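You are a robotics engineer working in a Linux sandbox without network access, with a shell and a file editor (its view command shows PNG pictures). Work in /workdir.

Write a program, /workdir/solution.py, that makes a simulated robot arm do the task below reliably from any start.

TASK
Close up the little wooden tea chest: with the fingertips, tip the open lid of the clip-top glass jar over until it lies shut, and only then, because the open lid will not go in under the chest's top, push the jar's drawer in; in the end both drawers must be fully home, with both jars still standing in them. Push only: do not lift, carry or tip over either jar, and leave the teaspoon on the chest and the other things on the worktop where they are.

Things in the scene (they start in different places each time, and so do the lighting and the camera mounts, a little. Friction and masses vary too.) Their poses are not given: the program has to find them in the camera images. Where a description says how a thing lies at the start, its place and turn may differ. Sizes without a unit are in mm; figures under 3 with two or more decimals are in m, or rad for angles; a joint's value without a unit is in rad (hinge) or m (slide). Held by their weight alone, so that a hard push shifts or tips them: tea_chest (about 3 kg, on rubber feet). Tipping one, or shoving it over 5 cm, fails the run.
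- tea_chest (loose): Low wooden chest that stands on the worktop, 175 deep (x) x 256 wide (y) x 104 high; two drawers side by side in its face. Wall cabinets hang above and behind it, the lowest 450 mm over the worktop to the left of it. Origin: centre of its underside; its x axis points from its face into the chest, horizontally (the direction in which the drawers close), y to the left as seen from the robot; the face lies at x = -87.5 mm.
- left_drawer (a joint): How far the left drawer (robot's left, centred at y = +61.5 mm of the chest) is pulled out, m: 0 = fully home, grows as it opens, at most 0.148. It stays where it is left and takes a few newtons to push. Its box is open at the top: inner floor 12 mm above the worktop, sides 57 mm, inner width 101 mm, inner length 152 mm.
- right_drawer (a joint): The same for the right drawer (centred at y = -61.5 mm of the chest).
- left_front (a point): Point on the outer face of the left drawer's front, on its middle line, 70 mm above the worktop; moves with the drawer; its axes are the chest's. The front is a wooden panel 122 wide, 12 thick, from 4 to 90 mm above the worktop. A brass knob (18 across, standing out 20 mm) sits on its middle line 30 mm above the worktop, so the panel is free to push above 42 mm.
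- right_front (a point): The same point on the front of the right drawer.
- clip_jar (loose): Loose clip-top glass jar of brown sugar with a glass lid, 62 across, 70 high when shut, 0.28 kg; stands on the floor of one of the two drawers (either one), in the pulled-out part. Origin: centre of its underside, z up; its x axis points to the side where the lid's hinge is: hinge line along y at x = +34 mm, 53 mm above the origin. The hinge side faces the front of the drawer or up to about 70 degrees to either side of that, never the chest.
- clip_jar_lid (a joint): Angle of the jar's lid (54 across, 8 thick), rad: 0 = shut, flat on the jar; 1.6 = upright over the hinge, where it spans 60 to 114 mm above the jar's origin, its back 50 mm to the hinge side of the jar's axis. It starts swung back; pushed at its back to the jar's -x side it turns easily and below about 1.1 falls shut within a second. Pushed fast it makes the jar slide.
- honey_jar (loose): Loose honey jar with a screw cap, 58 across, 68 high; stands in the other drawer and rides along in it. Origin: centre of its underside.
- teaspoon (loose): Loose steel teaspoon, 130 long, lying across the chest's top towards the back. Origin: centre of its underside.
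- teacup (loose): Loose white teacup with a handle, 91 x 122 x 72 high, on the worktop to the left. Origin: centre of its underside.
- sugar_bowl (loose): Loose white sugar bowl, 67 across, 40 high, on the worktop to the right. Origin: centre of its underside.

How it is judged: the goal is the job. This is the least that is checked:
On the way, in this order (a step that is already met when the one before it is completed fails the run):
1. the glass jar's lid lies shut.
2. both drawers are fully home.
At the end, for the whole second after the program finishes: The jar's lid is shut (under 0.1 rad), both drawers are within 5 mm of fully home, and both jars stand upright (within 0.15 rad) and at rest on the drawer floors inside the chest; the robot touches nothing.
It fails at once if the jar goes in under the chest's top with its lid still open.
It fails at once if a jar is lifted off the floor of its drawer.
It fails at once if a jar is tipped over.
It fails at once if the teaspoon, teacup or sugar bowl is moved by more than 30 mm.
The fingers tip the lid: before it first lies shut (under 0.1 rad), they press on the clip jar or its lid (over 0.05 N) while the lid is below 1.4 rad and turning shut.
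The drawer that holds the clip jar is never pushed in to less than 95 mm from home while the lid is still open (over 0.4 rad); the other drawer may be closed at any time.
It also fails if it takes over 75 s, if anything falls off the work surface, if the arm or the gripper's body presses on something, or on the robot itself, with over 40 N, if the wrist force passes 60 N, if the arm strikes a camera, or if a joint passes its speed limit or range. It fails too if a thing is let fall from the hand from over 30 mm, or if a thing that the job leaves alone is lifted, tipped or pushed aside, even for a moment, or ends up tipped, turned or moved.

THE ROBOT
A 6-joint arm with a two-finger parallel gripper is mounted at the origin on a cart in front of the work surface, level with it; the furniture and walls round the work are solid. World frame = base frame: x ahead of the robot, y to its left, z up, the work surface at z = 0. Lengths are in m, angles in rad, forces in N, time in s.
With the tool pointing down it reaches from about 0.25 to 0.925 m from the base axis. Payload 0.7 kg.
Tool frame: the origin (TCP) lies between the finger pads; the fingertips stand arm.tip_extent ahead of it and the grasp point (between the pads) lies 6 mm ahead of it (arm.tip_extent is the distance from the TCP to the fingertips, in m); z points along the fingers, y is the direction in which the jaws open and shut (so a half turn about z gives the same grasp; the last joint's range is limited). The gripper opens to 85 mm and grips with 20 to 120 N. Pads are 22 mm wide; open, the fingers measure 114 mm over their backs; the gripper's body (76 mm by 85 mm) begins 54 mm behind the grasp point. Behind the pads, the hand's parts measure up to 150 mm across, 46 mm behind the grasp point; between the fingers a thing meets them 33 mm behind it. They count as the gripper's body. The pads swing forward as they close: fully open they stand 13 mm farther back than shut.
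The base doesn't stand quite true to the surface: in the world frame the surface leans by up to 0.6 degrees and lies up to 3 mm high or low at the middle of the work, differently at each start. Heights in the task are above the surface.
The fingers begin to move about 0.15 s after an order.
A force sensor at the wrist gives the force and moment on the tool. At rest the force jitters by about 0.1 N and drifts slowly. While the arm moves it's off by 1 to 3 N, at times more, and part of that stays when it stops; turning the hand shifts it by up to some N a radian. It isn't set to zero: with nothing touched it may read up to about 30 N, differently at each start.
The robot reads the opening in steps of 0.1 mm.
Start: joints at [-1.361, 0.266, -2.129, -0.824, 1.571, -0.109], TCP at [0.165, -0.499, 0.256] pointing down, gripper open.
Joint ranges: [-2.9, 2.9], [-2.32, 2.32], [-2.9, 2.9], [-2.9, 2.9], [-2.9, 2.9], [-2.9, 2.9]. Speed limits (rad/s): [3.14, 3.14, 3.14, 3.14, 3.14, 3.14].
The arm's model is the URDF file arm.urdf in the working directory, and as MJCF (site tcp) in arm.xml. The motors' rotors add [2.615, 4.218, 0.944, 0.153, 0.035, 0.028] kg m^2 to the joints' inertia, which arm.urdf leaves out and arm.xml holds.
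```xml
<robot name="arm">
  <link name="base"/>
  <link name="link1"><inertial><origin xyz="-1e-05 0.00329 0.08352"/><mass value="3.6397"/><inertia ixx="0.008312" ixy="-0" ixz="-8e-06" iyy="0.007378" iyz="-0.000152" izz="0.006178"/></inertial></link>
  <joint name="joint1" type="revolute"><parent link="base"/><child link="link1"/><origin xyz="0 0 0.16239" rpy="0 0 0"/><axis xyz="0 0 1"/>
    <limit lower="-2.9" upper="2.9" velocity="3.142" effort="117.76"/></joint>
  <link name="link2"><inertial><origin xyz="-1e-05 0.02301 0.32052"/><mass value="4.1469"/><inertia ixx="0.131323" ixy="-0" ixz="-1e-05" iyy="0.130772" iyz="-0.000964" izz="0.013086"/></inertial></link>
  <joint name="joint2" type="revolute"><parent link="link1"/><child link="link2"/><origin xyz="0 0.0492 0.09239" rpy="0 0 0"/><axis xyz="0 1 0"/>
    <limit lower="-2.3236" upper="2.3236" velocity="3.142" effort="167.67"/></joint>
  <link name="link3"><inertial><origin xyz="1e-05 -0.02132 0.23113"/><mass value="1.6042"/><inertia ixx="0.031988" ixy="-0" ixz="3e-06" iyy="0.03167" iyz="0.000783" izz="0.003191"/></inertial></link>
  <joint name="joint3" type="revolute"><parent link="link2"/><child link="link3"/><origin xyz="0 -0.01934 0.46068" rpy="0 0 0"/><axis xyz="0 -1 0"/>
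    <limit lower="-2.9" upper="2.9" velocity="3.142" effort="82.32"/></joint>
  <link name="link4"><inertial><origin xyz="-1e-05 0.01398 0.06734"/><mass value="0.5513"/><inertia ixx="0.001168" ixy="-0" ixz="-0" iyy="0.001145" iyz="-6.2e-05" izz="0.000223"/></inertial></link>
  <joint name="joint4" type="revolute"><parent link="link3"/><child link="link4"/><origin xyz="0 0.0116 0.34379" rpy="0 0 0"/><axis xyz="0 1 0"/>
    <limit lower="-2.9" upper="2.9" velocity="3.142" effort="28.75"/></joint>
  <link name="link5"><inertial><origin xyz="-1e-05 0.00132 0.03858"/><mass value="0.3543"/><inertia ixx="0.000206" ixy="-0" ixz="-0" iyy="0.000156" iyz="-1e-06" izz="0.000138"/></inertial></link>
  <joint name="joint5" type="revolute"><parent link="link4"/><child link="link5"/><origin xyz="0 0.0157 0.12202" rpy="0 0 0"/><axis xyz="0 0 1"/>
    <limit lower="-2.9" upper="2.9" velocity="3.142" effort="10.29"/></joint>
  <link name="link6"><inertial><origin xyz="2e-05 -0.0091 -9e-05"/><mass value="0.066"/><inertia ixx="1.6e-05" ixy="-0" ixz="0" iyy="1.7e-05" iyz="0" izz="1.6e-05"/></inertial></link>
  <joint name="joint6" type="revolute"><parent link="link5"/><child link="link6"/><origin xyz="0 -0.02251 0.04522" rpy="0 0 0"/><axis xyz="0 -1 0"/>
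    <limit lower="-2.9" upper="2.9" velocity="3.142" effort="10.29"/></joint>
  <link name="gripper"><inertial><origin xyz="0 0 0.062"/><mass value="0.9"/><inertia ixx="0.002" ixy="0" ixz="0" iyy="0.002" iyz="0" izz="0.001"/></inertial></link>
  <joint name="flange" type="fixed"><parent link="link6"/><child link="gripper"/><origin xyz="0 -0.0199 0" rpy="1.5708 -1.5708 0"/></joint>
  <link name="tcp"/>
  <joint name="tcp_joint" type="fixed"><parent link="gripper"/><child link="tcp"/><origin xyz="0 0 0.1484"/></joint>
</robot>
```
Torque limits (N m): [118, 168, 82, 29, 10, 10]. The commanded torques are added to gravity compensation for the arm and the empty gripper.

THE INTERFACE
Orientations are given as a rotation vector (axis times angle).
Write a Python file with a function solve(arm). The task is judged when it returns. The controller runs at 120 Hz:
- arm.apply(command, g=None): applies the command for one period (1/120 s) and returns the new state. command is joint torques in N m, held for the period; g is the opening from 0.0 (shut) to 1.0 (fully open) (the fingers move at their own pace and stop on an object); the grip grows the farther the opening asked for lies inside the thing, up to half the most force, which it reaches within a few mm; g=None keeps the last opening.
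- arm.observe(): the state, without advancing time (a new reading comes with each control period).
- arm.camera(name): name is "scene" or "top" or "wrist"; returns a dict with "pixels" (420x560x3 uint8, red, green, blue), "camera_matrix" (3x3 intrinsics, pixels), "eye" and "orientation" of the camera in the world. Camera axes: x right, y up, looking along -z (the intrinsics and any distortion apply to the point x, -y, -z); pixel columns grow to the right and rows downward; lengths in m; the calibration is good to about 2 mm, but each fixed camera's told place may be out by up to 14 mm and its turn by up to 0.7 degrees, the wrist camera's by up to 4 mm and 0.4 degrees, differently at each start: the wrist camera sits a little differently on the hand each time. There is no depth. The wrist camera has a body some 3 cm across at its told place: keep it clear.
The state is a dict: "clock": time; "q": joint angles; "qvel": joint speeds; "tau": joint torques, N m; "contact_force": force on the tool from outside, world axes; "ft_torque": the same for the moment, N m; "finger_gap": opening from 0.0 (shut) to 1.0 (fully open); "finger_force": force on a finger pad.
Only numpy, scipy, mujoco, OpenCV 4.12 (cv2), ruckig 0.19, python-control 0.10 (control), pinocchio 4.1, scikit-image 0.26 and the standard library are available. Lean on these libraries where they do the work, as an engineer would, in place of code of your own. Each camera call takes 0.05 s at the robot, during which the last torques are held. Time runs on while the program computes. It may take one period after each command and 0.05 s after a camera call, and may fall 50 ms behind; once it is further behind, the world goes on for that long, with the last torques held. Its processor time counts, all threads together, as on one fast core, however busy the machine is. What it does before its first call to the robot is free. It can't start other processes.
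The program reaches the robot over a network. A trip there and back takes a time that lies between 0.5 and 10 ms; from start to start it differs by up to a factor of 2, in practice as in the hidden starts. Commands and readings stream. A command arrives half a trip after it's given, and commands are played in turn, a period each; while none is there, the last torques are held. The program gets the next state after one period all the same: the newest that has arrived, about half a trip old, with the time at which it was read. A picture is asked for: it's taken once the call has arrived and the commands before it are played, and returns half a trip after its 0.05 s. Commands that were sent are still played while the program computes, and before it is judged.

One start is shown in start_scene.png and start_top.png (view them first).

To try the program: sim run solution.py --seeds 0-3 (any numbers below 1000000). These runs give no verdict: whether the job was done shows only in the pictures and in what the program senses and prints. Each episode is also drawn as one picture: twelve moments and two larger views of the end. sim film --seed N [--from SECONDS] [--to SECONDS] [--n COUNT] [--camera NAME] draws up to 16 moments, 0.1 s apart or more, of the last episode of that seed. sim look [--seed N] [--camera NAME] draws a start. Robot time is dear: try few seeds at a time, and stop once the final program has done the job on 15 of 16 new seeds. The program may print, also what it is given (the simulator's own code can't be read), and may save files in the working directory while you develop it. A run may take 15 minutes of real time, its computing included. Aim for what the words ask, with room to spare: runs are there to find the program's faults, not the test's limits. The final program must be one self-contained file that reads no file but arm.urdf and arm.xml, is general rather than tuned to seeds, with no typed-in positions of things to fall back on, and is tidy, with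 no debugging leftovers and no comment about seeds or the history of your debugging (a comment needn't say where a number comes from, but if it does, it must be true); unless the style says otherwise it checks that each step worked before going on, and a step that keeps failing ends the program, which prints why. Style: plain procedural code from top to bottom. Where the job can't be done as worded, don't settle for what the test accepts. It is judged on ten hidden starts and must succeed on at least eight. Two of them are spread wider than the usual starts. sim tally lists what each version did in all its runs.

View /workdir/start_scene.png

View /workdir/start_top.png

```bash
cd /workdir; ls -la; cat arm.xml; sim --help; nproc; python -V
```

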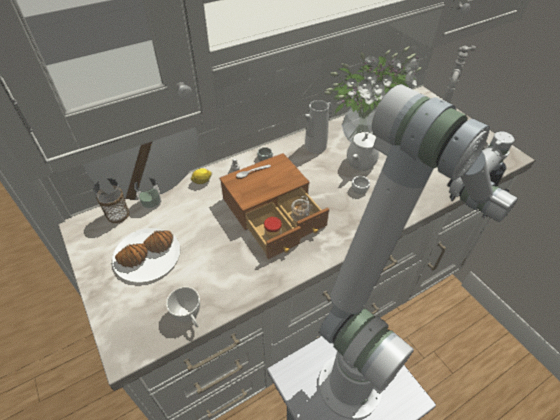

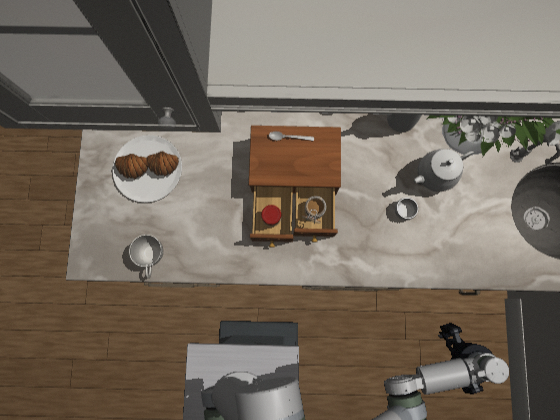

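```text
total 756
drwxr-xr-x  3 agent agent   4096 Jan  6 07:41 .
drwxr-xr-x 23 root  root    4096 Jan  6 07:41 ..
-rw-r--r--  1 agent agent   3029 Jan  1  1970 arm.urdf
-rw-r--r--  1 agent agent   2070 Jan  1  1970 arm.xml
drwxr-xr-x  2 agent agent   4096 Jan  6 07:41 pics
-rw-r--r--  1 agent agent 416673 Jan  1  1970 start_scene.png
-rw-r--r--  1 agent agent 332467 Jan  1  1970 start_top.png
<mujoco model="arm">
  <compiler angle="radian" eulerseq="XYZ"/>
  <worldbody>
    <body name="link1" pos="0 0 0.16239" euler="0 0 0">
      <joint name="joint1" axis="0 0 1" range="-2.9 2.9" armature="2.61"/>
      <inertial pos="-1e-05 0.00329 0.08352" mass="3.6397" fullinertia="0.008312 0.007378 0.006178 -0 -8e-06 -0.000152"/>
      <body name="link2" pos="0 0.0492 0.09239" euler="0 0 0">
        <joint name="joint2" axis="0 1 0" range="-2.3236 2.3236" armature="4.22"/>
        <inertial pos="-1e-05 0.02301 0.32052" mass="4.1469" fullinertia="0.131323 0.130772 0.013086 -0 -1e-05 -0.000964"/>
        <body name="link3" pos="0 -0.01934 0.46068" euler="0 0 0">
          <joint name="joint3" axis="0 -1 0" range="-2.9 2.9" armature="0.944"/>
          <inertial pos="1e-05 -0.02132 0.23113" mass="1.6042" fullinertia="0.031988 0.03167 0.003191 -0 3e-06 0.000783"/>
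          <body name="link4" pos="0 0.0116 0.34379" euler="0 0 0">
            <joint name="joint4" axis="0 1 0" range="-2.9 2.9" armature="0.153"/>
            <inertial pos="-1e-05 0.01398 0.06734" mass="0.5513" fullinertia="0.001168 0.001145 0.000223 -0 -0 -6.2e-05"/>
            <body name="link5" pos="0 0.0157 0.12202" euler="0 0 0">
              <joint name="joint5" axis="0 0 1" range="-2.9 2.9" armature="0.0351"/>
              <inertial pos="-1e-05 0.00132 0.03858" mass="0.3543" fullinertia="0.000206 0.000156 0.000138 -0 -0 -1e-06"/>
              <body name="link6" pos="0 -0.02251 0.04522" euler="0 0 0">
                <joint name="joint6" axis="0 -1 0" range="-2.9 2.9" armature="0.0277"/>
                <inertial pos="2e-05 -0.0091 -9e-05" mass="0.066" fullinertia="1.6e-05 1.7e-05 1.6e-05 -0 0 0"/>
                <body name="gripper" pos="0 -0.0199 0" euler="1.5708 -1.5708 0">
                  <inertial pos="0 0 0.062" mass="0.9" diaginertia="0.002 0.002 0.001"/>
                  <site name="tcp" pos="0 0 0.1484"/>
                </body>
              </body>
            </body>
          </body>
        </body>
      </body>
    </body>
  </worldbody>
</mujoco>usage: sim [-h] {run,look,film,tally} ...

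positional arguments:
  {run,look,film,tally}

options:
  -h, --help            show this help message and exit
4
Python 3.13.15
```

```bash
cd /workdir; for c in run look film tally; do sim $c --help; done; ls pics; python -c "
import cv2
for n in ['scene','top']:
    im=cv2.imread(f'start_{n}.png'); print(im.shape)
a=cv2.imread('start_scene.png')[140:280,200:350];b=cv2.imread('start_top.png')[115:255,220:370]
import numpy as np
cv2.imwrite('/tmp/z.png',cv2.resize(np.hstack([a,b]),None,fx=5,fy=5,interpolation=cv2.INTER_CUBIC))"
```

View /tmp/z.png

```text
usage: sim run [-h] [--seeds SEEDS] [--film] program

positional arguments:
  program

options:
  -h, --help     show this help message and exit
  --seeds SEEDS
  --film
usage: sim look [-h] [--seed SEED] [--camera CAMERA]

options:
  -h, --help       show this help message and exit
  --seed SEED
  --camera CAMERA
usage: sim film [-h] [--seed SEED] [--from START] [--to STOP] [--n N]
                [--camera CAMERA]

options:
  -h, --help       show this help message and exit
  --seed SEED
  --from START
  --to STOP
  --n N
  --camera CAMERA
usage: sim tally [-h] [program]

positional arguments:
  program

options:
  -h, --help  show this help message and exit
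(420, 560, 3)
(420, 560, 3)
```

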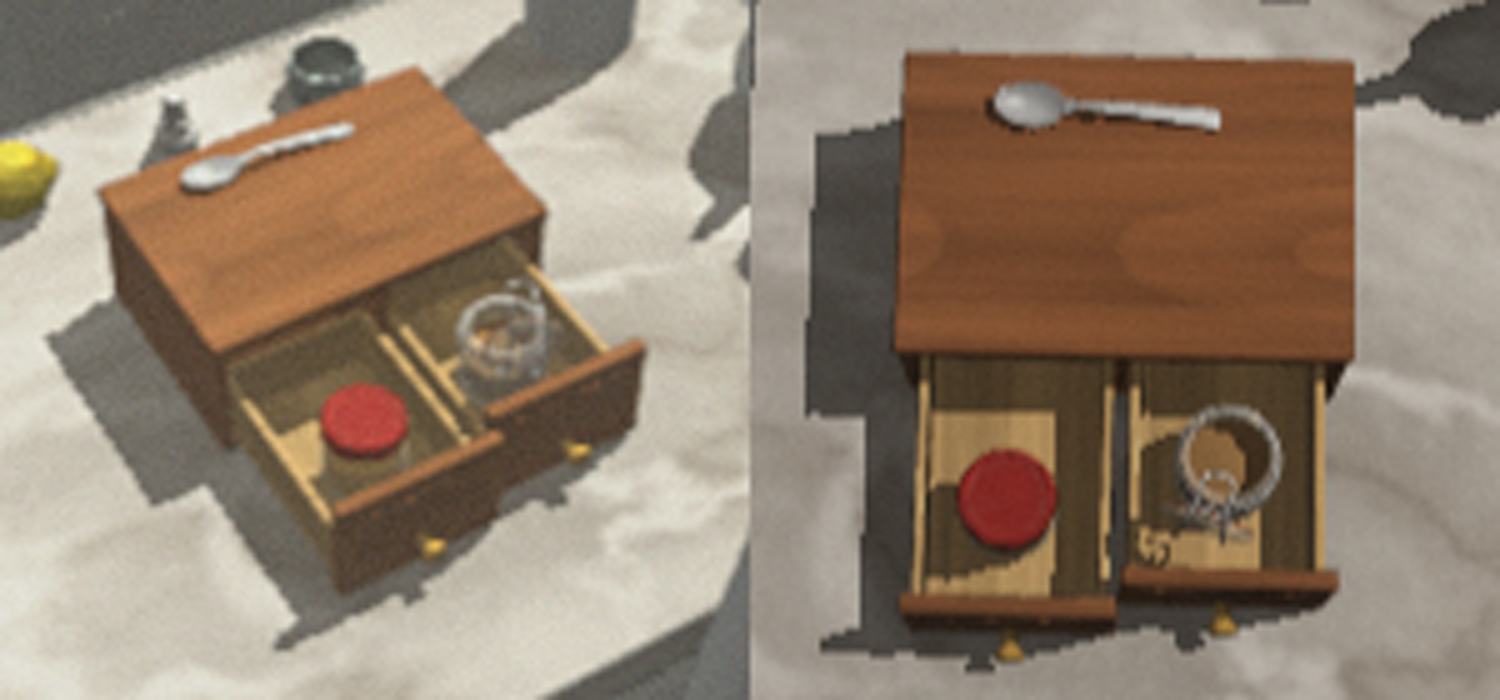

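```bash
cd /workdir; for s in 1 2 3 4 5 6 7 8; do sim look --seed $s --camera top; done; sim look --seed 1 --camera wrist; ls pics
```

```text
picture: /workdir/pics/look_1.png
picture: /workdir/pics/look_2.png
picture: /workdir/pics/look_3.png
picture: /workdir/pics/look_4.png
picture: /workdir/pics/look_5.png
picture: /workdir/pics/look_6.png
picture: /workdir/pics/look_7.png
picture: /workdir/pics/look_8.png
picture: /workdir/pics/look_9.png
look_1.png
look_2.png
look_3.png
look_4.png
look_5.png
look_6.png
look_7.png
look_8.png
look_9.png
```

```bash
cd /workdir; python -c "
import cv2,numpy as np
ims=[cv2.imread(f'pics/look_{i}.png') for i in range(1,10)]
print([i.shape for i in ims])
ims=[cv2.resize(i,(560,420)) for i in ims]
cv2.imwrite('/tmp/z.png',np.vstack([np.hstack(ims[i*3:i*3+3]) for i in range(3)]))"
```

View /tmp/z.png

```text
[(420, 560, 3), (420, 560, 3), (420, 560, 3), (420, 560, 3), (420, 560, 3), (420, 560, 3), (420, 560, 3), (420, 560, 3), (420, 560, 3)]
```

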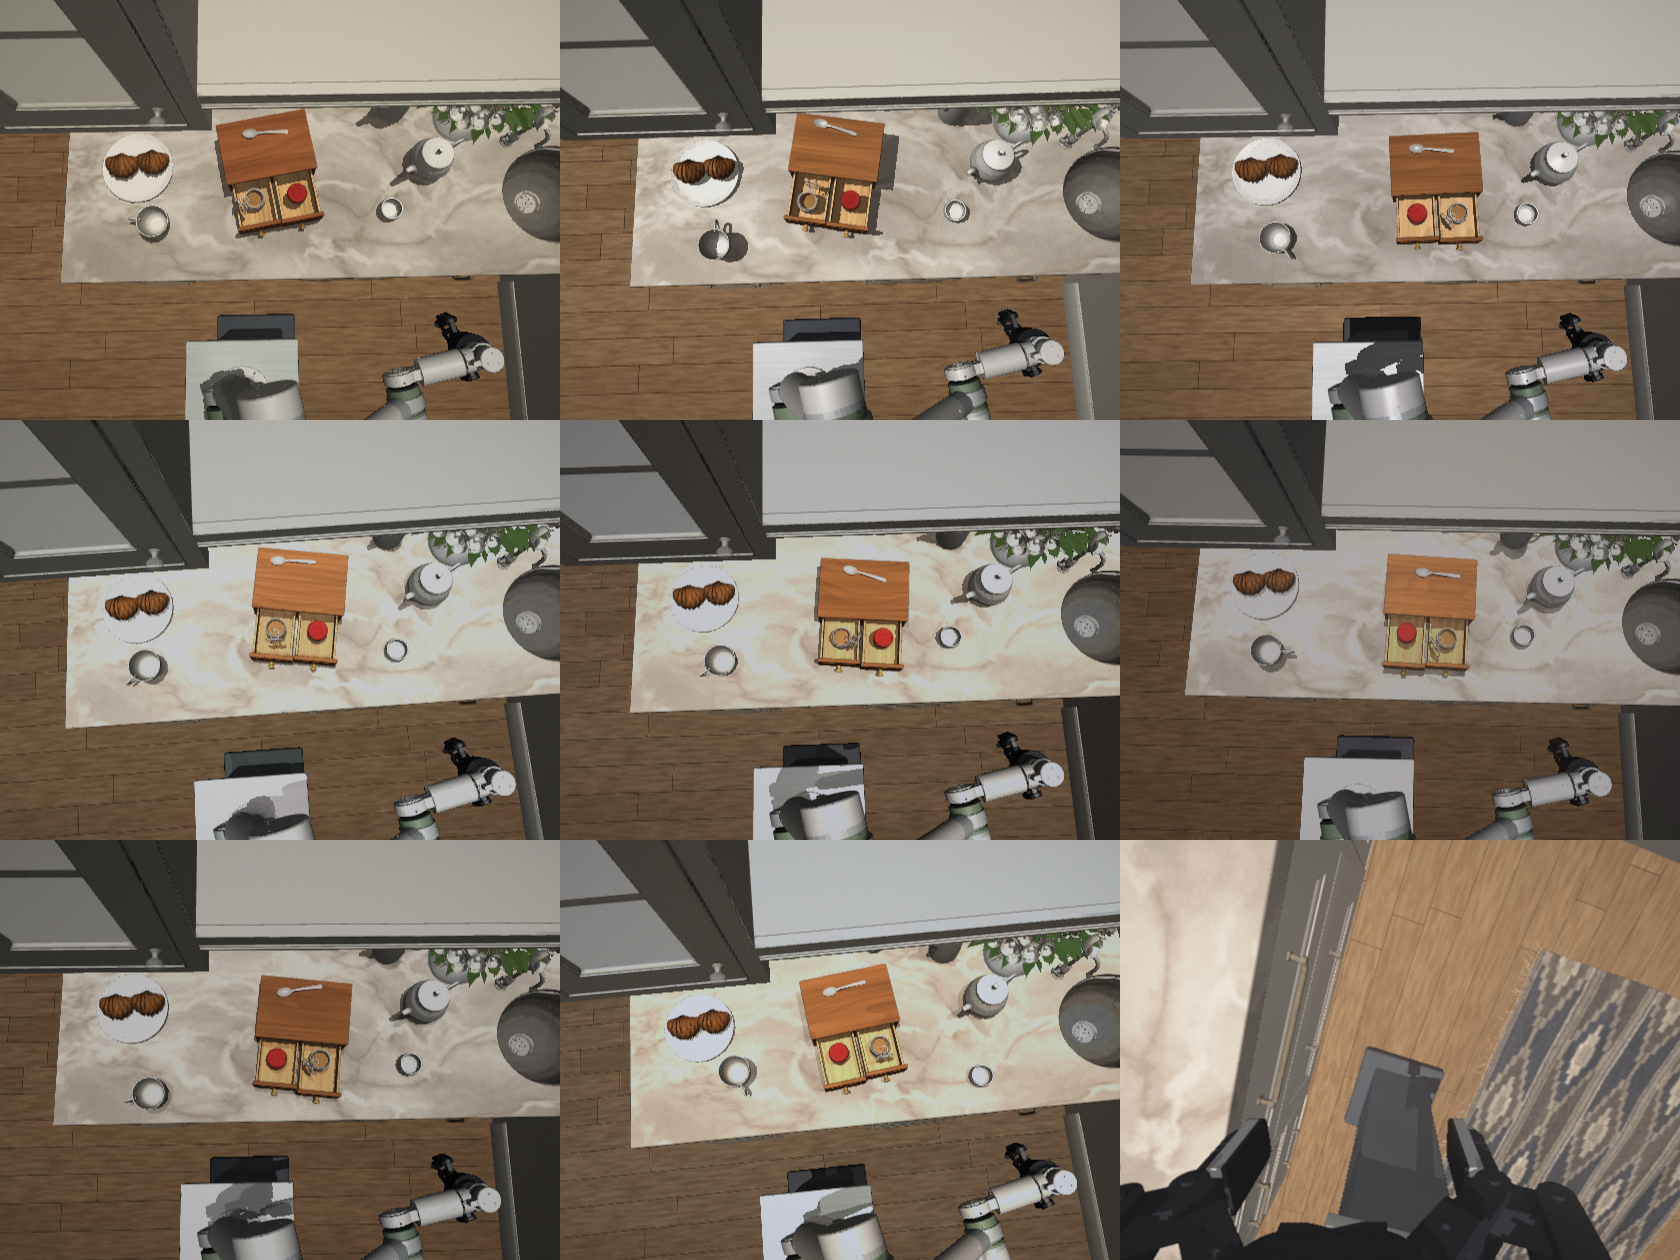

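```bash
cd /workdir; mkdir -p dev data; cat > dev/p0.py <<'E'
import numpy as np, pickle, mujoco
from scipy.spatial.transform import Rotation as Ro
def solve(arm):
    np.set_printoptions(precision=4,suppress=True)
    m=mujoco.MjModel.from_xml_path('arm.xml');d=mujoco.MjData(m)
    s=arm.observe();print(s,arm.tip_extent,[a for a in dir(arm) if a[0]!='_'])
    d.qpos[:]=s['q'];mujoco.mj_forward(m,d)
    p=d.site_xpos[0];R=d.site_xmat[0].reshape(3,3);print(p,R)
    for n in ['scene','top','wrist']:
        c=arm.camera(n);print(n,{k:v for k,v in c.items() if k!='pixels'})
    print(R.T@(c['eye']-p),R.T@Ro.from_rotvec(c['orientation']).as_matrix())
E
sim run dev/p0.py --seeds 1
```

```text
seed 1: ran (1.47 s)
  peaks (forces smoothed over 0.04 s; joint_speed as a share of its limit): {'wrist_N': 0.02, 'joint_speed': 0.0}
  printed:
    {'clock': 0.0, 'q': array([-1.3611,  0.2662, -2.1291, -0.8231,  1.5708, -0.1091]), 'qvel': array([-0.0005,  0.0005, -0.0023, -0.0001,  0.0029,  0.0022]), 'tau': array([  0.1448, -16.7136,   9.1747,  -2.5249,   0.0142,   0.0068]), 'contact_force': array([ 0.7667, -5.357 , -2.3692]), 'ft_torque': array([0.023 , 0.0046, 0.0145]), 'finger_force': 0.0, 'finger_gap': 0.999344262295082} 0.025 ['IKError', 'apply', 'camera', 'observe', 'tip_extent']
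    [ 0.1645 -0.4983  0.2558] [[ 0.3134 -0.9496 -0.0003]
     [-0.9496 -0.3134  0.0013]
     [-0.0013 -0.0002 -1.    ]]
    scene {'camera_matrix': array([[410.0988,   0.    , 282.0828],
           [  0.    , 410.0988, 209.8508],
           [  0.    ,   0.    ,   1.    ]]), 'eye': array([-0.1725,  0.365 ,  1.0861]), 'orientation': array([ 0.4233, -0.7524, -2.0195])}
    top {'camera_matrix': array([[465.5463,   0.    , 281.463 ],
           [  0.    , 465.5463, 203.0727],
           [  0.    ,   0.    ,   1.    ]]), 'eye': array([ 0.3106, -0.101 ,  1.3724]), 'orientation': array([ 0.1263, -0.1271, -1.5859])}
    wrist {'camera_matrix': array([[310.5749,   0.    , 274.9344],
           [  0.    , 310.5749, 212.7895],
           [  0.    ,   0.    ,   1.    ]]), 'eye': array([ 0.1758, -0.5827,  0.3738]), 'orientation': array([-0.075 ,  0.4696, -2.7876])}
    [ 0.0836  0.0157 -0.1181] [[-0.0006  0.9453  0.3263]
     [ 1.      0.0006  0.0003]
     [ 0.0001  0.3263 -0.9453]]
1 run
```

```bash
cd /workdir; cat > dev/base.py <<'E'
import cv2, mujoco, pickle, time
import numpy as np
from scipy.spatial.transform import Rotation, Slerp
cv2.setNumThreads(1)
DT=1/120
MODEL=mujoco.MjModel.from_xml_path('arm.xml'); MODEL.opt.gravity[:]=0
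DATA=mujoco.MjData(MODEL)
def fk(q):
    DATA.qpos[:]=q; mujoco.mj_kinematics(MODEL,DATA); mujoco.mj_comPos(MODEL,DATA)
    return DATA.site_xpos[0].copy(),DATA.site_xmat[0].reshape(3,3).copy()
def ik(p,R,q):
    q=q.copy();J=np.zeros((6,6))
    for _ in range(60):
        p0,R0=fk(q)
        e=np.r_[p-p0,cv2.Rodrigues(R@R0.T)[0].ravel()]
        if np.abs(e).max()<2e-5: return q
        mujoco.mj_jacSite(MODEL,DATA,J[:3],J[3:],0)
        dq=np.linalg.solve(J.T@J+1e-6*np.eye(6),J.T@e); q+=dq/max(1,np.abs(dq).max()/0.3)
    raise RuntimeError('ik')
LOG=[]
def servo(bot,q,qd=np.zeros(6),qdd=np.zeros(6),g=None):
    s=bot['state']
    DATA.qpos[:]=s['q'];DATA.qvel[:]=s['qvel'];mujoco.mj_forward(MODEL,DATA)
    M=np.zeros((6,6));mujoco.mj_fullM(MODEL,M,DATA.qM) if hasattr(DATA,'qM') else mujoco.mj_fullM(MODEL,DATA,M)
    e=q-s['q'];W=26
    bot['i']=np.clip(bot['i']+DT*4*W*W*(M@e),-LIM,LIM)
    tau=M@(qdd+W*W*e+1.6*W*(qd-s['qvel']))+DATA.qfrc_bias+bot['i']
    bot['state']=bot['arm'].apply(tau,g);bot['q']=q
    LOG.append(np.r_[s['clock'],q,s['q'],s['qvel'],tau,s['contact_force'],qd,qdd])
LIM=np.array([10,10,8,4,2,2.])
def move_q(bot,q1,T,g=None):
    q0=bot['q'];n=int(T/DT);d=q1-q0
    for u in np.arange(1,n+1)/n:
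        servo(bot,q0+d*u**3*(10-15*u+6*u*u),d*30*u*u*(1-u)**2/T,d*60*u*(1-u)*(1-2*u)/T/T,g)
def hold(bot,T,g=None):
    for _ in range(int(T/DT)): servo(bot,bot['q'],g=g)
def tool(yaw,tilt):
    return Rotation.from_euler('ZYX',[yaw,-tilt,np.pi]).as_matrix()
def shot(bot,name):
    c=bot['arm'].camera(name);bot['state']=bot['arm'].observe();c['q']=bot['state']['q'];c['name']=name
    return c
def project(c,P):
    v=(P-c['eye'])@Rotation.from_rotvec(c['orientation']).as_matrix()*[1,-1,-1]
    K=c['camera_matrix']
    return v[...,:2]/v[...,2:]*[K[0,0],K[1,1]]+K[:2,2]
def sample(img,uv):
    uv=uv.astype(np.float32)
    return cv2.remap(img,uv[...,0],uv[...,1],cv2.INTER_LINEAR)
def rz(a): return Rotation.from_euler('z',a).as_matrix()
def coarse(c):
    res=0.004
    X,Y=np.meshgrid(np.arange(0.4,1.0,res),np.arange(-0.5,0.4,res),indexing='ij')
    im=sample(c['pixels'],project(c,np.dstack([X,Y,0*X+0.104]))).astype(np.float32)+1
    w=((im[...,0]/im[...,1]>1.35)&(im[...,0]/im[...,1]<2.4)&(im[...,1]>1.15*im[...,2])).astype(np.float32)
    u,v=np.meshgrid(*[np.arange(-45,46)*res]*2,indexing='ij');best=(-1e9,)
    for a in np.arange(-0.6,0.6,0.03):
        x=u*np.cos(a)+v*np.sin(a);y=-u*np.sin(a)+v*np.cos(a)
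        k=2*((abs(x)<0.0875)&(abs(y)<0.128))-1.*((abs(x)<0.11)&(abs(y)<0.15))
        r=cv2.filter2D(w,-1,k.astype(np.float32),borderType=cv2.BORDER_CONSTANT);i=np.unravel_index(r.argmax(),r.shape)
        if r[i]>best[0]:best=(r[i]*res*res/.175/.256,X[i],Y[i],a)
    return best
E
cat > dev/m1.py <<'E'
def cam_q(bot,eye,yaw,pitch):
    R=tool(yaw,pitch+0.332)
    return ik(eye-R@np.array([0.0836,0.0157,-0.118]),R,bot['q'])
def solve(arm):
    s=arm.observe();bot=dict(arm=arm,state=s,q=s['q'].copy(),i=np.zeros(6))
    shots=[shot(bot,'top'),shot(bot,'scene')]
    sc,x,y,a=coarse(shots[0]);print(sc,x,y,a)
    o=np.array([x,y,0]);Rc=rz(a)
    im=shots[0]['pixels'].astype(float);red=((im[...,0]>2.6*im[...,1])&(im[...,0]>60)).astype(np.float32)
    X,Y=np.meshgrid(np.arange(-.22,-.09,.003),np.arange(0.01,.11,.003))
    n=[sample(red,project(shots[0],o+np.dstack([X,sg*Y,0*X+.08])@Rc.T)).sum() for sg in (1,-1)];print(n)
    side=1 if n[0]<n[1] else -1
    j=np.array([-.15,side*.0615,0])
    views=[([-.17,0,.37],0,0.1),(j+[-.01,0,.30],0,0),(j+[-.14,0,.28],0,0.6),(j+[-.08,.10,.28],-0.6,0.45),(j+[-.08,-.10,.28],0.6,0.45)]
    for k,(e,yw,pt) in enumerate(views):
        q=cam_q(bot,o+Rc@np.array(e),a+yw,pt);print(q.round(2),fk(q)[0].round(3))
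        move_q(bot,q,2.2 if k==0 else 1.2,g=0. if k==1 else 1.);hold(bot,0.3);shots.append(shot(bot,'wrist'))
    q0=bot['state']['q'].copy()
    for _ in range(100): s=arm.apply(np.zeros(6))
    print('drift',s['q']-q0)
    pickle.dump(dict(shots=shots,log=np.array(LOG),coarse=(x,y,a),side=side),open(f'data/d_{x:.3f}_{y:.3f}_{a:.2f}.pkl','wb'))
E
cat dev/base.py dev/m1.py > dev/p1.py
python - <<'E'
exec(open('dev/p1.py').read())
np.set_printoptions(precision=3,suppress=True)
q=np.array([-1.361, 0.266, -2.129, -0.824, 1.571, -0.109])
c=dict(camera_matrix=np.array([[465.5463,0,281.463],[0,465.5463,203.0727],[0,0,1]]),eye=np.array([ 0.3106, -0.101 ,  1.3724]),orientation=np.array([ 0.1263, -0.1271, -1.5859]),pixels=cv2.imread('pics/look_1.png')[...,::-1].copy())
t=time.time();sc,x,y,a=coarse(c);print(sc,x,y,a,time.time()-t)
print(project(c,np.array([[.6,.03,.45],[.62,.03,.45],[.64,.05,.45]])))
o=np.array([x,y,0]);Rc=rz(a);j=np.array([-.15,.0615,0])
class A:
    def apply(s,t,g): return st
st=dict(q=q,qvel=0*q,clock=0,contact_force=np.zeros(3));servo(dict(arm=A(),state=st,i=0*q),q)
for e,yw,pt in [([-.17,0,.37],0,0.1),(j+[-.01,0,.30],0,0),(j+[-.14,0,.28],0,0.6),(j+[-.08,.10,.28],-0.6,0.45),(j+[-.08,-.10,.28],0.6,0.45)]:
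    q=cam_q(dict(q=q),o+Rc@np.array(e),a+yw,pt);p,R=fk(q);print(q,p+R[:,2]*.025,DATA.xpos[3:7].ravel())
E
```

```text
0.6750001 0.6640000000000003 -0.07199999999999962 0.5700000000000011 0.10937643051147461
[[215.527 137.198]
 [215.565 127.844]
 [205.933 118.729]]
Traceback (most recent call last):
  File "<stdin>", line 10, in <module>
  File "<string>", line 24, in servo
TypeError: mj_fullM(): incompatible function arguments. The following argument types are supported:
    1. (m: mujoco._structs.MjModel, d: mujoco._structs.MjData, dst: typing.Annotated[numpy.typing.NDArray[numpy.float64], "[m, n]", "flags.writeable", "flags.c_contiguous"]) -> None

Invoked with: <mujoco._structs.MjModel object at 0x7f0de1a091f0>, array([[0., 0., 0., 0., 0., 0.],
       [0., 0., 0., 0., 0., 0.],
       [0., 0., 0., 0., 0., 0.],
       [0., 0., 0., 0., 0., 0.],
       [0., 0., 0., 0., 0., 0.],
       [0., 0., 0., 0., 0., 0.]]), array([ 3.293,  5.554, -0.113,  1.502, -0.299, -0.034,  0.205, -0.136,
        0.124,  0.005,  0.047, -0.   ,  0.   , -0.   ,  0.05 ,  0.029,
        0.   ,  0.   ,  0.   ,  0.   , -0.001])
```

```bash
cd /workdir; sed -i "s/mujoco.mj_fullM(MODEL,M,DATA.qM) if hasattr(DATA,'qM') else //" dev/base.py; python - <<'E'
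import cv2,numpy as np
out=[]
for i in range(1,9):
    im=cv2.imread(f'pics/look_{i}.png')[90:290,190:390]
    h=cv2.cvtColor(im,cv2.COLOR_BGR2HSV)
    print(h[65:75,80:100].reshape(-1,3).mean(0),h[65:75,80:100].reshape(-1,3).std(0),im[65:75,80:100].mean((0,1)))
    out.append(np.vstack([im,cv2.applyColorMap(np.clip(h[...,0].astype(int)*9,0,255).astype(np.uint8),cv2.COLORMAP_JET),cv2.applyColorMap(h[...,1],cv2.COLORMAP_JET),np.dstack([((h[...,0]>6)&(h[...,0]<14)&(h[...,1]>125)).astype(np.uint8)*255]*3)]))
cv2.imwrite('/tmp/z.png',np.hstack(out))
E
```

View /tmp/z.png

```text
[ 11.3   170.675 138.495] [0.46904158 2.16780419 4.51552599] [ 45.805  80.885 138.495]
[ 12.95  164.15  152.095] [0.32787193 1.90984293 7.93258943] [ 54.185  96.43  152.095]
[ 12.575 159.615 131.08 ] [0.494343   4.00833818 7.12345422] [ 49.025  83.305 131.08 ]
[ 12.77  159.335 180.5  ] [0.43255058 2.07431314 7.57825838] [ 67.76 115.5  180.5 ]
[ 12.555 167.66  162.96 ] [0.49696579 1.89852574 5.36175344] [ 55.78  100.495 162.96 ]
[ 12.895 147.4   159.49 ] [0.33760184 2.10713075 5.07147907] [ 67.29  106.805 159.49 ]
[ 12.535 152.725 120.745] [ 2.20879492 40.86476936 10.9562756 ] [ 49.125  78.045 120.745]
[ 12.135 165.405 170.23 ] [ 0.5260941  16.57229541  7.7199158 ] [ 59.675 104.68  170.23 ]
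```

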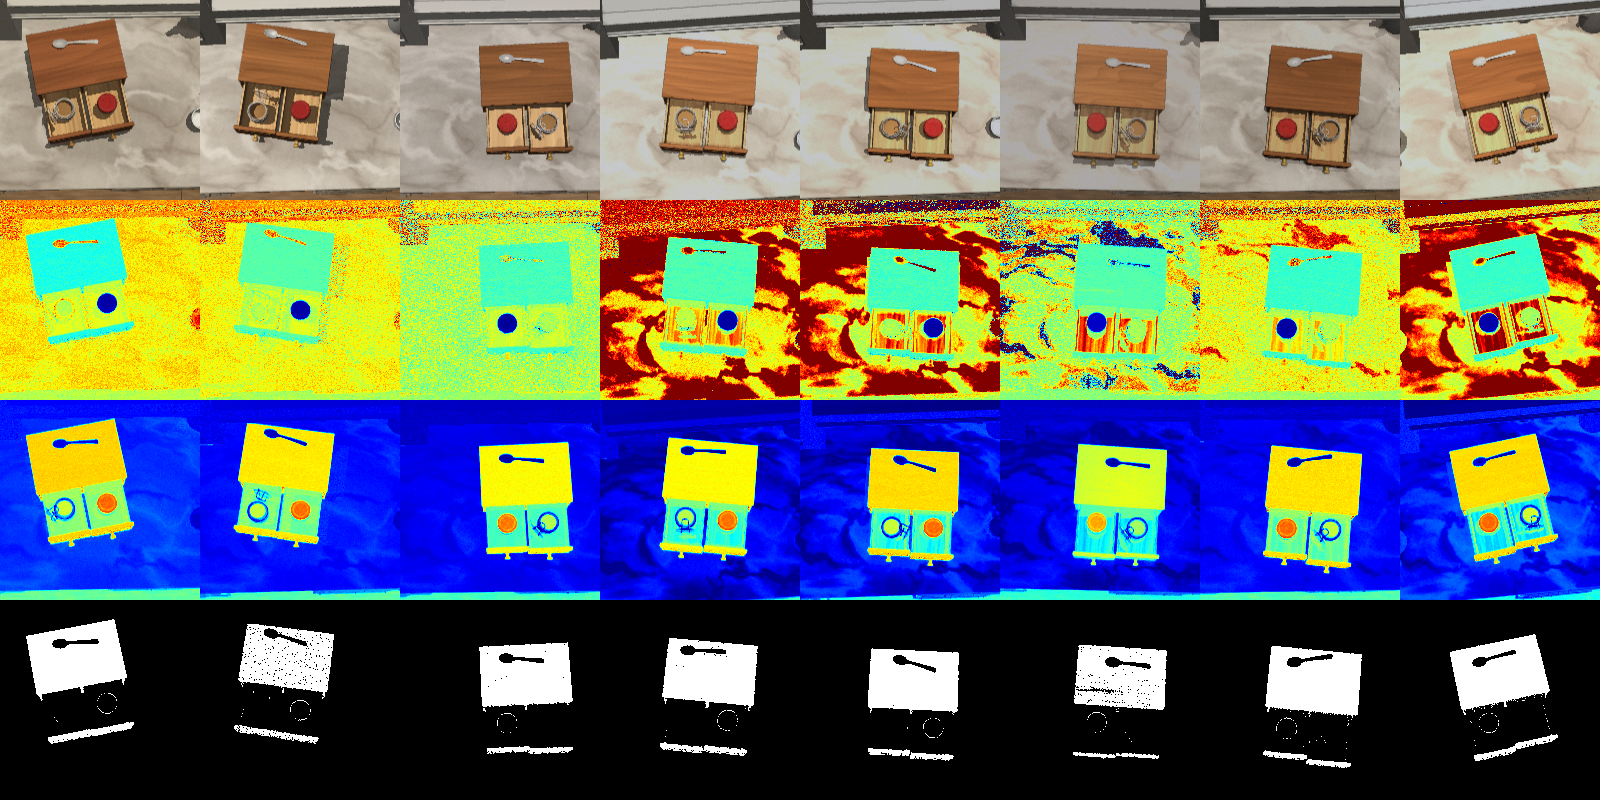

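```bash
cd /workdir; python - <<'E'
s=open('dev/base.py').read()
a=s.index("    im=sample(c['pixels']");b=s.index("    u,v=np.meshgrid(*")
s=s[:a]+"""    h=cv2.cvtColor(sample(c['pixels'],project(c,np.dstack([X,Y,0*X+0.104]))),cv2.COLOR_RGB2HSV).astype(np.float32)
    w=np.clip((h[...,1]-110)/35,0,1)*((h[...,0]>6)&(h[...,0]<16))
"""+s[b:]
open('dev/base.py','w').write(s)
E
cat dev/base.py dev/m1.py > dev/p1.py
python - <<'E'
exec(open('dev/p1.py').read())
np.set_printoptions(precision=3,suppress=True,linewidth=200)
q=np.array([-1.361, 0.266, -2.129, -0.824, 1.571, -0.109])
for i in range(8,0,-1):
  c=dict(camera_matrix=np.array([[465.5463,0,281.463],[0,465.5463,203.0727],[0,0,1]]),eye=np.array([ 0.3106, -0.101 ,  1.3724]),orientation=np.array([ 0.1263, -0.1271, -1.5859]),pixels=cv2.imread(f'pics/look_{i}.png')[...,::-1].copy())
  t=time.time();sc,x,y,a=coarse(c);print(sc,x,y,a,time.time()-t)
o=np.array([x,y,0]);Rc=rz(a);j=np.array([-.15,.0615,0])
class A:
    def apply(s,t,g): return st
st=dict(q=q,qvel=0*q,clock=0,contact_force=np.zeros(3));servo(dict(arm=A(),state=st,i=0*q),q)
for e,yw,pt in [([-.17,0,.37],0,0.1),(j+[-.01,0,.30],0,0),(j+[-.14,0,.28],0,0.6),(j+[-.08,.10,.28],-0.6,0.45),(j+[-.08,-.10,.28],0.6,0.45)]:
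    q=cam_q(dict(q=q),o+Rc@np.array(e),a+yw,pt);p,R=fk(q);print(q,p+R[:,2]*.025,DATA.xpos[3:7].ravel())
E
```

```text
0.6909184 0.6280000000000002 -0.12799999999999967 0.5700000000000011 0.10416722297668457
0.6504695 0.5920000000000002 -0.1759999999999997 0.5700000000000011 0.10126066207885742
0.6221225 0.6120000000000002 -0.18799999999999972 0.5700000000000011 0.10136795043945312
0.6414286 0.5960000000000002 -0.1679999999999997 0.5700000000000011 0.10340523719787598
0.6559082 0.6240000000000002 -0.1639999999999997 0.5700000000000011 0.10086846351623535
0.65651023 0.6120000000000002 -0.20799999999999974 0.5700000000000011 0.10855722427368164
0.6307245 0.6720000000000003 -0.09999999999999964 0.5700000000000011 0.10583162307739258
0.68146944 0.6720000000000003 -0.06399999999999961 0.5700000000000011 0.10380864143371582
[-0.555  0.376 -2.352 -1.353  1.958 -1.087] [ 0.507 -0.151  0.205] [ 0.16  -0.064  0.683  0.283 -0.127  0.369  0.393 -0.177  0.392  0.439 -0.195  0.381]
[-0.464  0.52  -2.519 -1.643  1.855 -1.009] [ 0.468 -0.103  0.138] [ 0.218 -0.076  0.655  0.255 -0.081  0.313  0.369 -0.121  0.334  0.415 -0.137  0.32 ]
[-0.785  1.027 -2.718 -2.455  2.472 -1.218] [ 0.441 -0.12   0.128] [ 0.3   -0.258  0.493  0.17  -0.111  0.21   0.264 -0.183  0.244  0.31  -0.204  0.243]
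[-0.321  1.412 -2.783 -3.385  1.774 -0.209] [ 0.433 -0.038  0.12 ] [ 0.441 -0.115  0.327  0.161 -0.01   0.157  0.25  -0.023  0.242  0.297 -0.034  0.257]
[-0.727  0.574 -2.178 -0.873  2.302 -2.016] [ 0.501 -0.176  0.12 ] [ 0.207 -0.144  0.642  0.312 -0.222  0.323  0.409 -0.288  0.286  0.448 -0.302  0.257]
```

```bash
cd /workdir; python - <<'E'
s=open('dev/base.py').read()
s=s.replace("if r[i]>best[0]:best=(r[i]*res*res/.175/.256,","r*=res*res/.175/.256\n        if r[i]>best[0]:best=(r[i],")
open('dev/base.py','w').write(s)
s=open('dev/m1.py').read()
a=s.index("    views=");b=s.index("    for k,(e")
s=s[:a]+"    views=[([-.15,0,.37],0,0.),(j+[0,0,.29],0,-.05),(j+[-.10,0,.28],0,0.15),(j+[-.01,.11,.28],0,-0.05),(j+[-.01,-.11,.28],0,-0.05),(j+[.08,0,.29],0,-.332)]\n"+s[b:]
s=s.replace("g=0. if k==1 else 1.","g=1.")
open('dev/m1.py','w').write(s)
E
cat dev/base.py dev/m1.py > dev/p1.py
python - <<'E'
exec(open('dev/p1.py').read())
np.set_printoptions(precision=3,suppress=True,linewidth=200)
q=np.array([-1.361, 0.266, -2.129, -0.824, 1.571, -0.109])
for i in range(8,0,-1):
  c=dict(camera_matrix=np.array([[465.5463,0,281.463],[0,465.5463,203.0727],[0,0,1]]),eye=np.array([ 0.3106, -0.101 ,  1.3724]),orientation=np.array([ 0.1263, -0.1271, -1.5859]),pixels=cv2.imread(f'pics/look_{i}.png')[...,::-1].copy())
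  t=time.time();sc,x,y,a=coarse(c);print(np.array([sc,x,y,a,time.time()-t]))
o=np.array([x,y,0]);Rc=rz(a);j=np.array([-.15,.0615,0])
for e,yw,pt in [([-.15,0,.37],0,0.),(j+[0,0,.29],0,-.05),(j+[-.10,0,.28],0,0.15),(j+[-.01,.11,.28],0,-0.05),(j+[-.01,-.11,.28],0,-0.05),(j+[.08,0,.29],0,-.332)]:
    q=cam_q(dict(q=q),o+Rc@np.array(e),a+yw,pt);p,R=fk(q);print(q,p+R[:,2]*.025,DATA.xpos[3:7].ravel())
E
```

```text
[ 0.895  0.632 -0.124  0.21   0.099]
[ 0.894  0.608 -0.168 -0.12   0.096]
[ 0.877  0.62  -0.184 -0.09   0.096]
[ 0.899  0.608 -0.168 -0.06   0.097]
[ 0.886  0.632 -0.156 -0.12   0.091]
[ 0.91   0.624 -0.2    0.03   0.096]
[ 0.899  0.676 -0.092 -0.15   0.096]
[ 0.905  0.68  -0.064  0.18   0.092]
[-0.346  0.351 -2.446 -1.516  1.735 -0.502] [ 0.498 -0.081  0.208] [ 0.159 -0.026  0.687  0.272 -0.054  0.364  0.388 -0.079  0.399  0.436 -0.092  0.39 ]
[-0.214  0.591 -2.554 -1.836  1.678 -0.38 ] [ 0.479 -0.022  0.129] [ 0.257 -0.025  0.637  0.258 -0.014  0.293  0.377 -0.024  0.325  0.426 -0.032  0.315]
[-0.345  1.049 -2.859 -2.762  1.805 -0.474] [ 0.413 -0.034  0.115] [ 0.386 -0.107  0.484  0.165 -0.015  0.237  0.275 -0.038  0.287  0.324 -0.05   0.286]
[ 0.042  0.652 -2.628 -1.988  1.609 -0.133] [0.449 0.084 0.119] [0.278 0.042 0.621 0.23  0.051 0.281 0.347 0.072 0.314 0.396 0.075 0.305]
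[-0.448  0.613 -2.467 -1.739  1.735 -0.609] [ 0.489 -0.132  0.119] [ 0.252 -0.088  0.632  0.276 -0.087  0.288  0.39  -0.124  0.316  0.436 -0.142  0.305]
[-0.141  0.437 -2.253 -1.12   1.571 -0.321] [ 0.515 -0.016  0.147] [ 0.197  0.002  0.672  0.347 -0.008  0.363  0.47  -0.009  0.363  0.515 -0.016  0.34 ]
```

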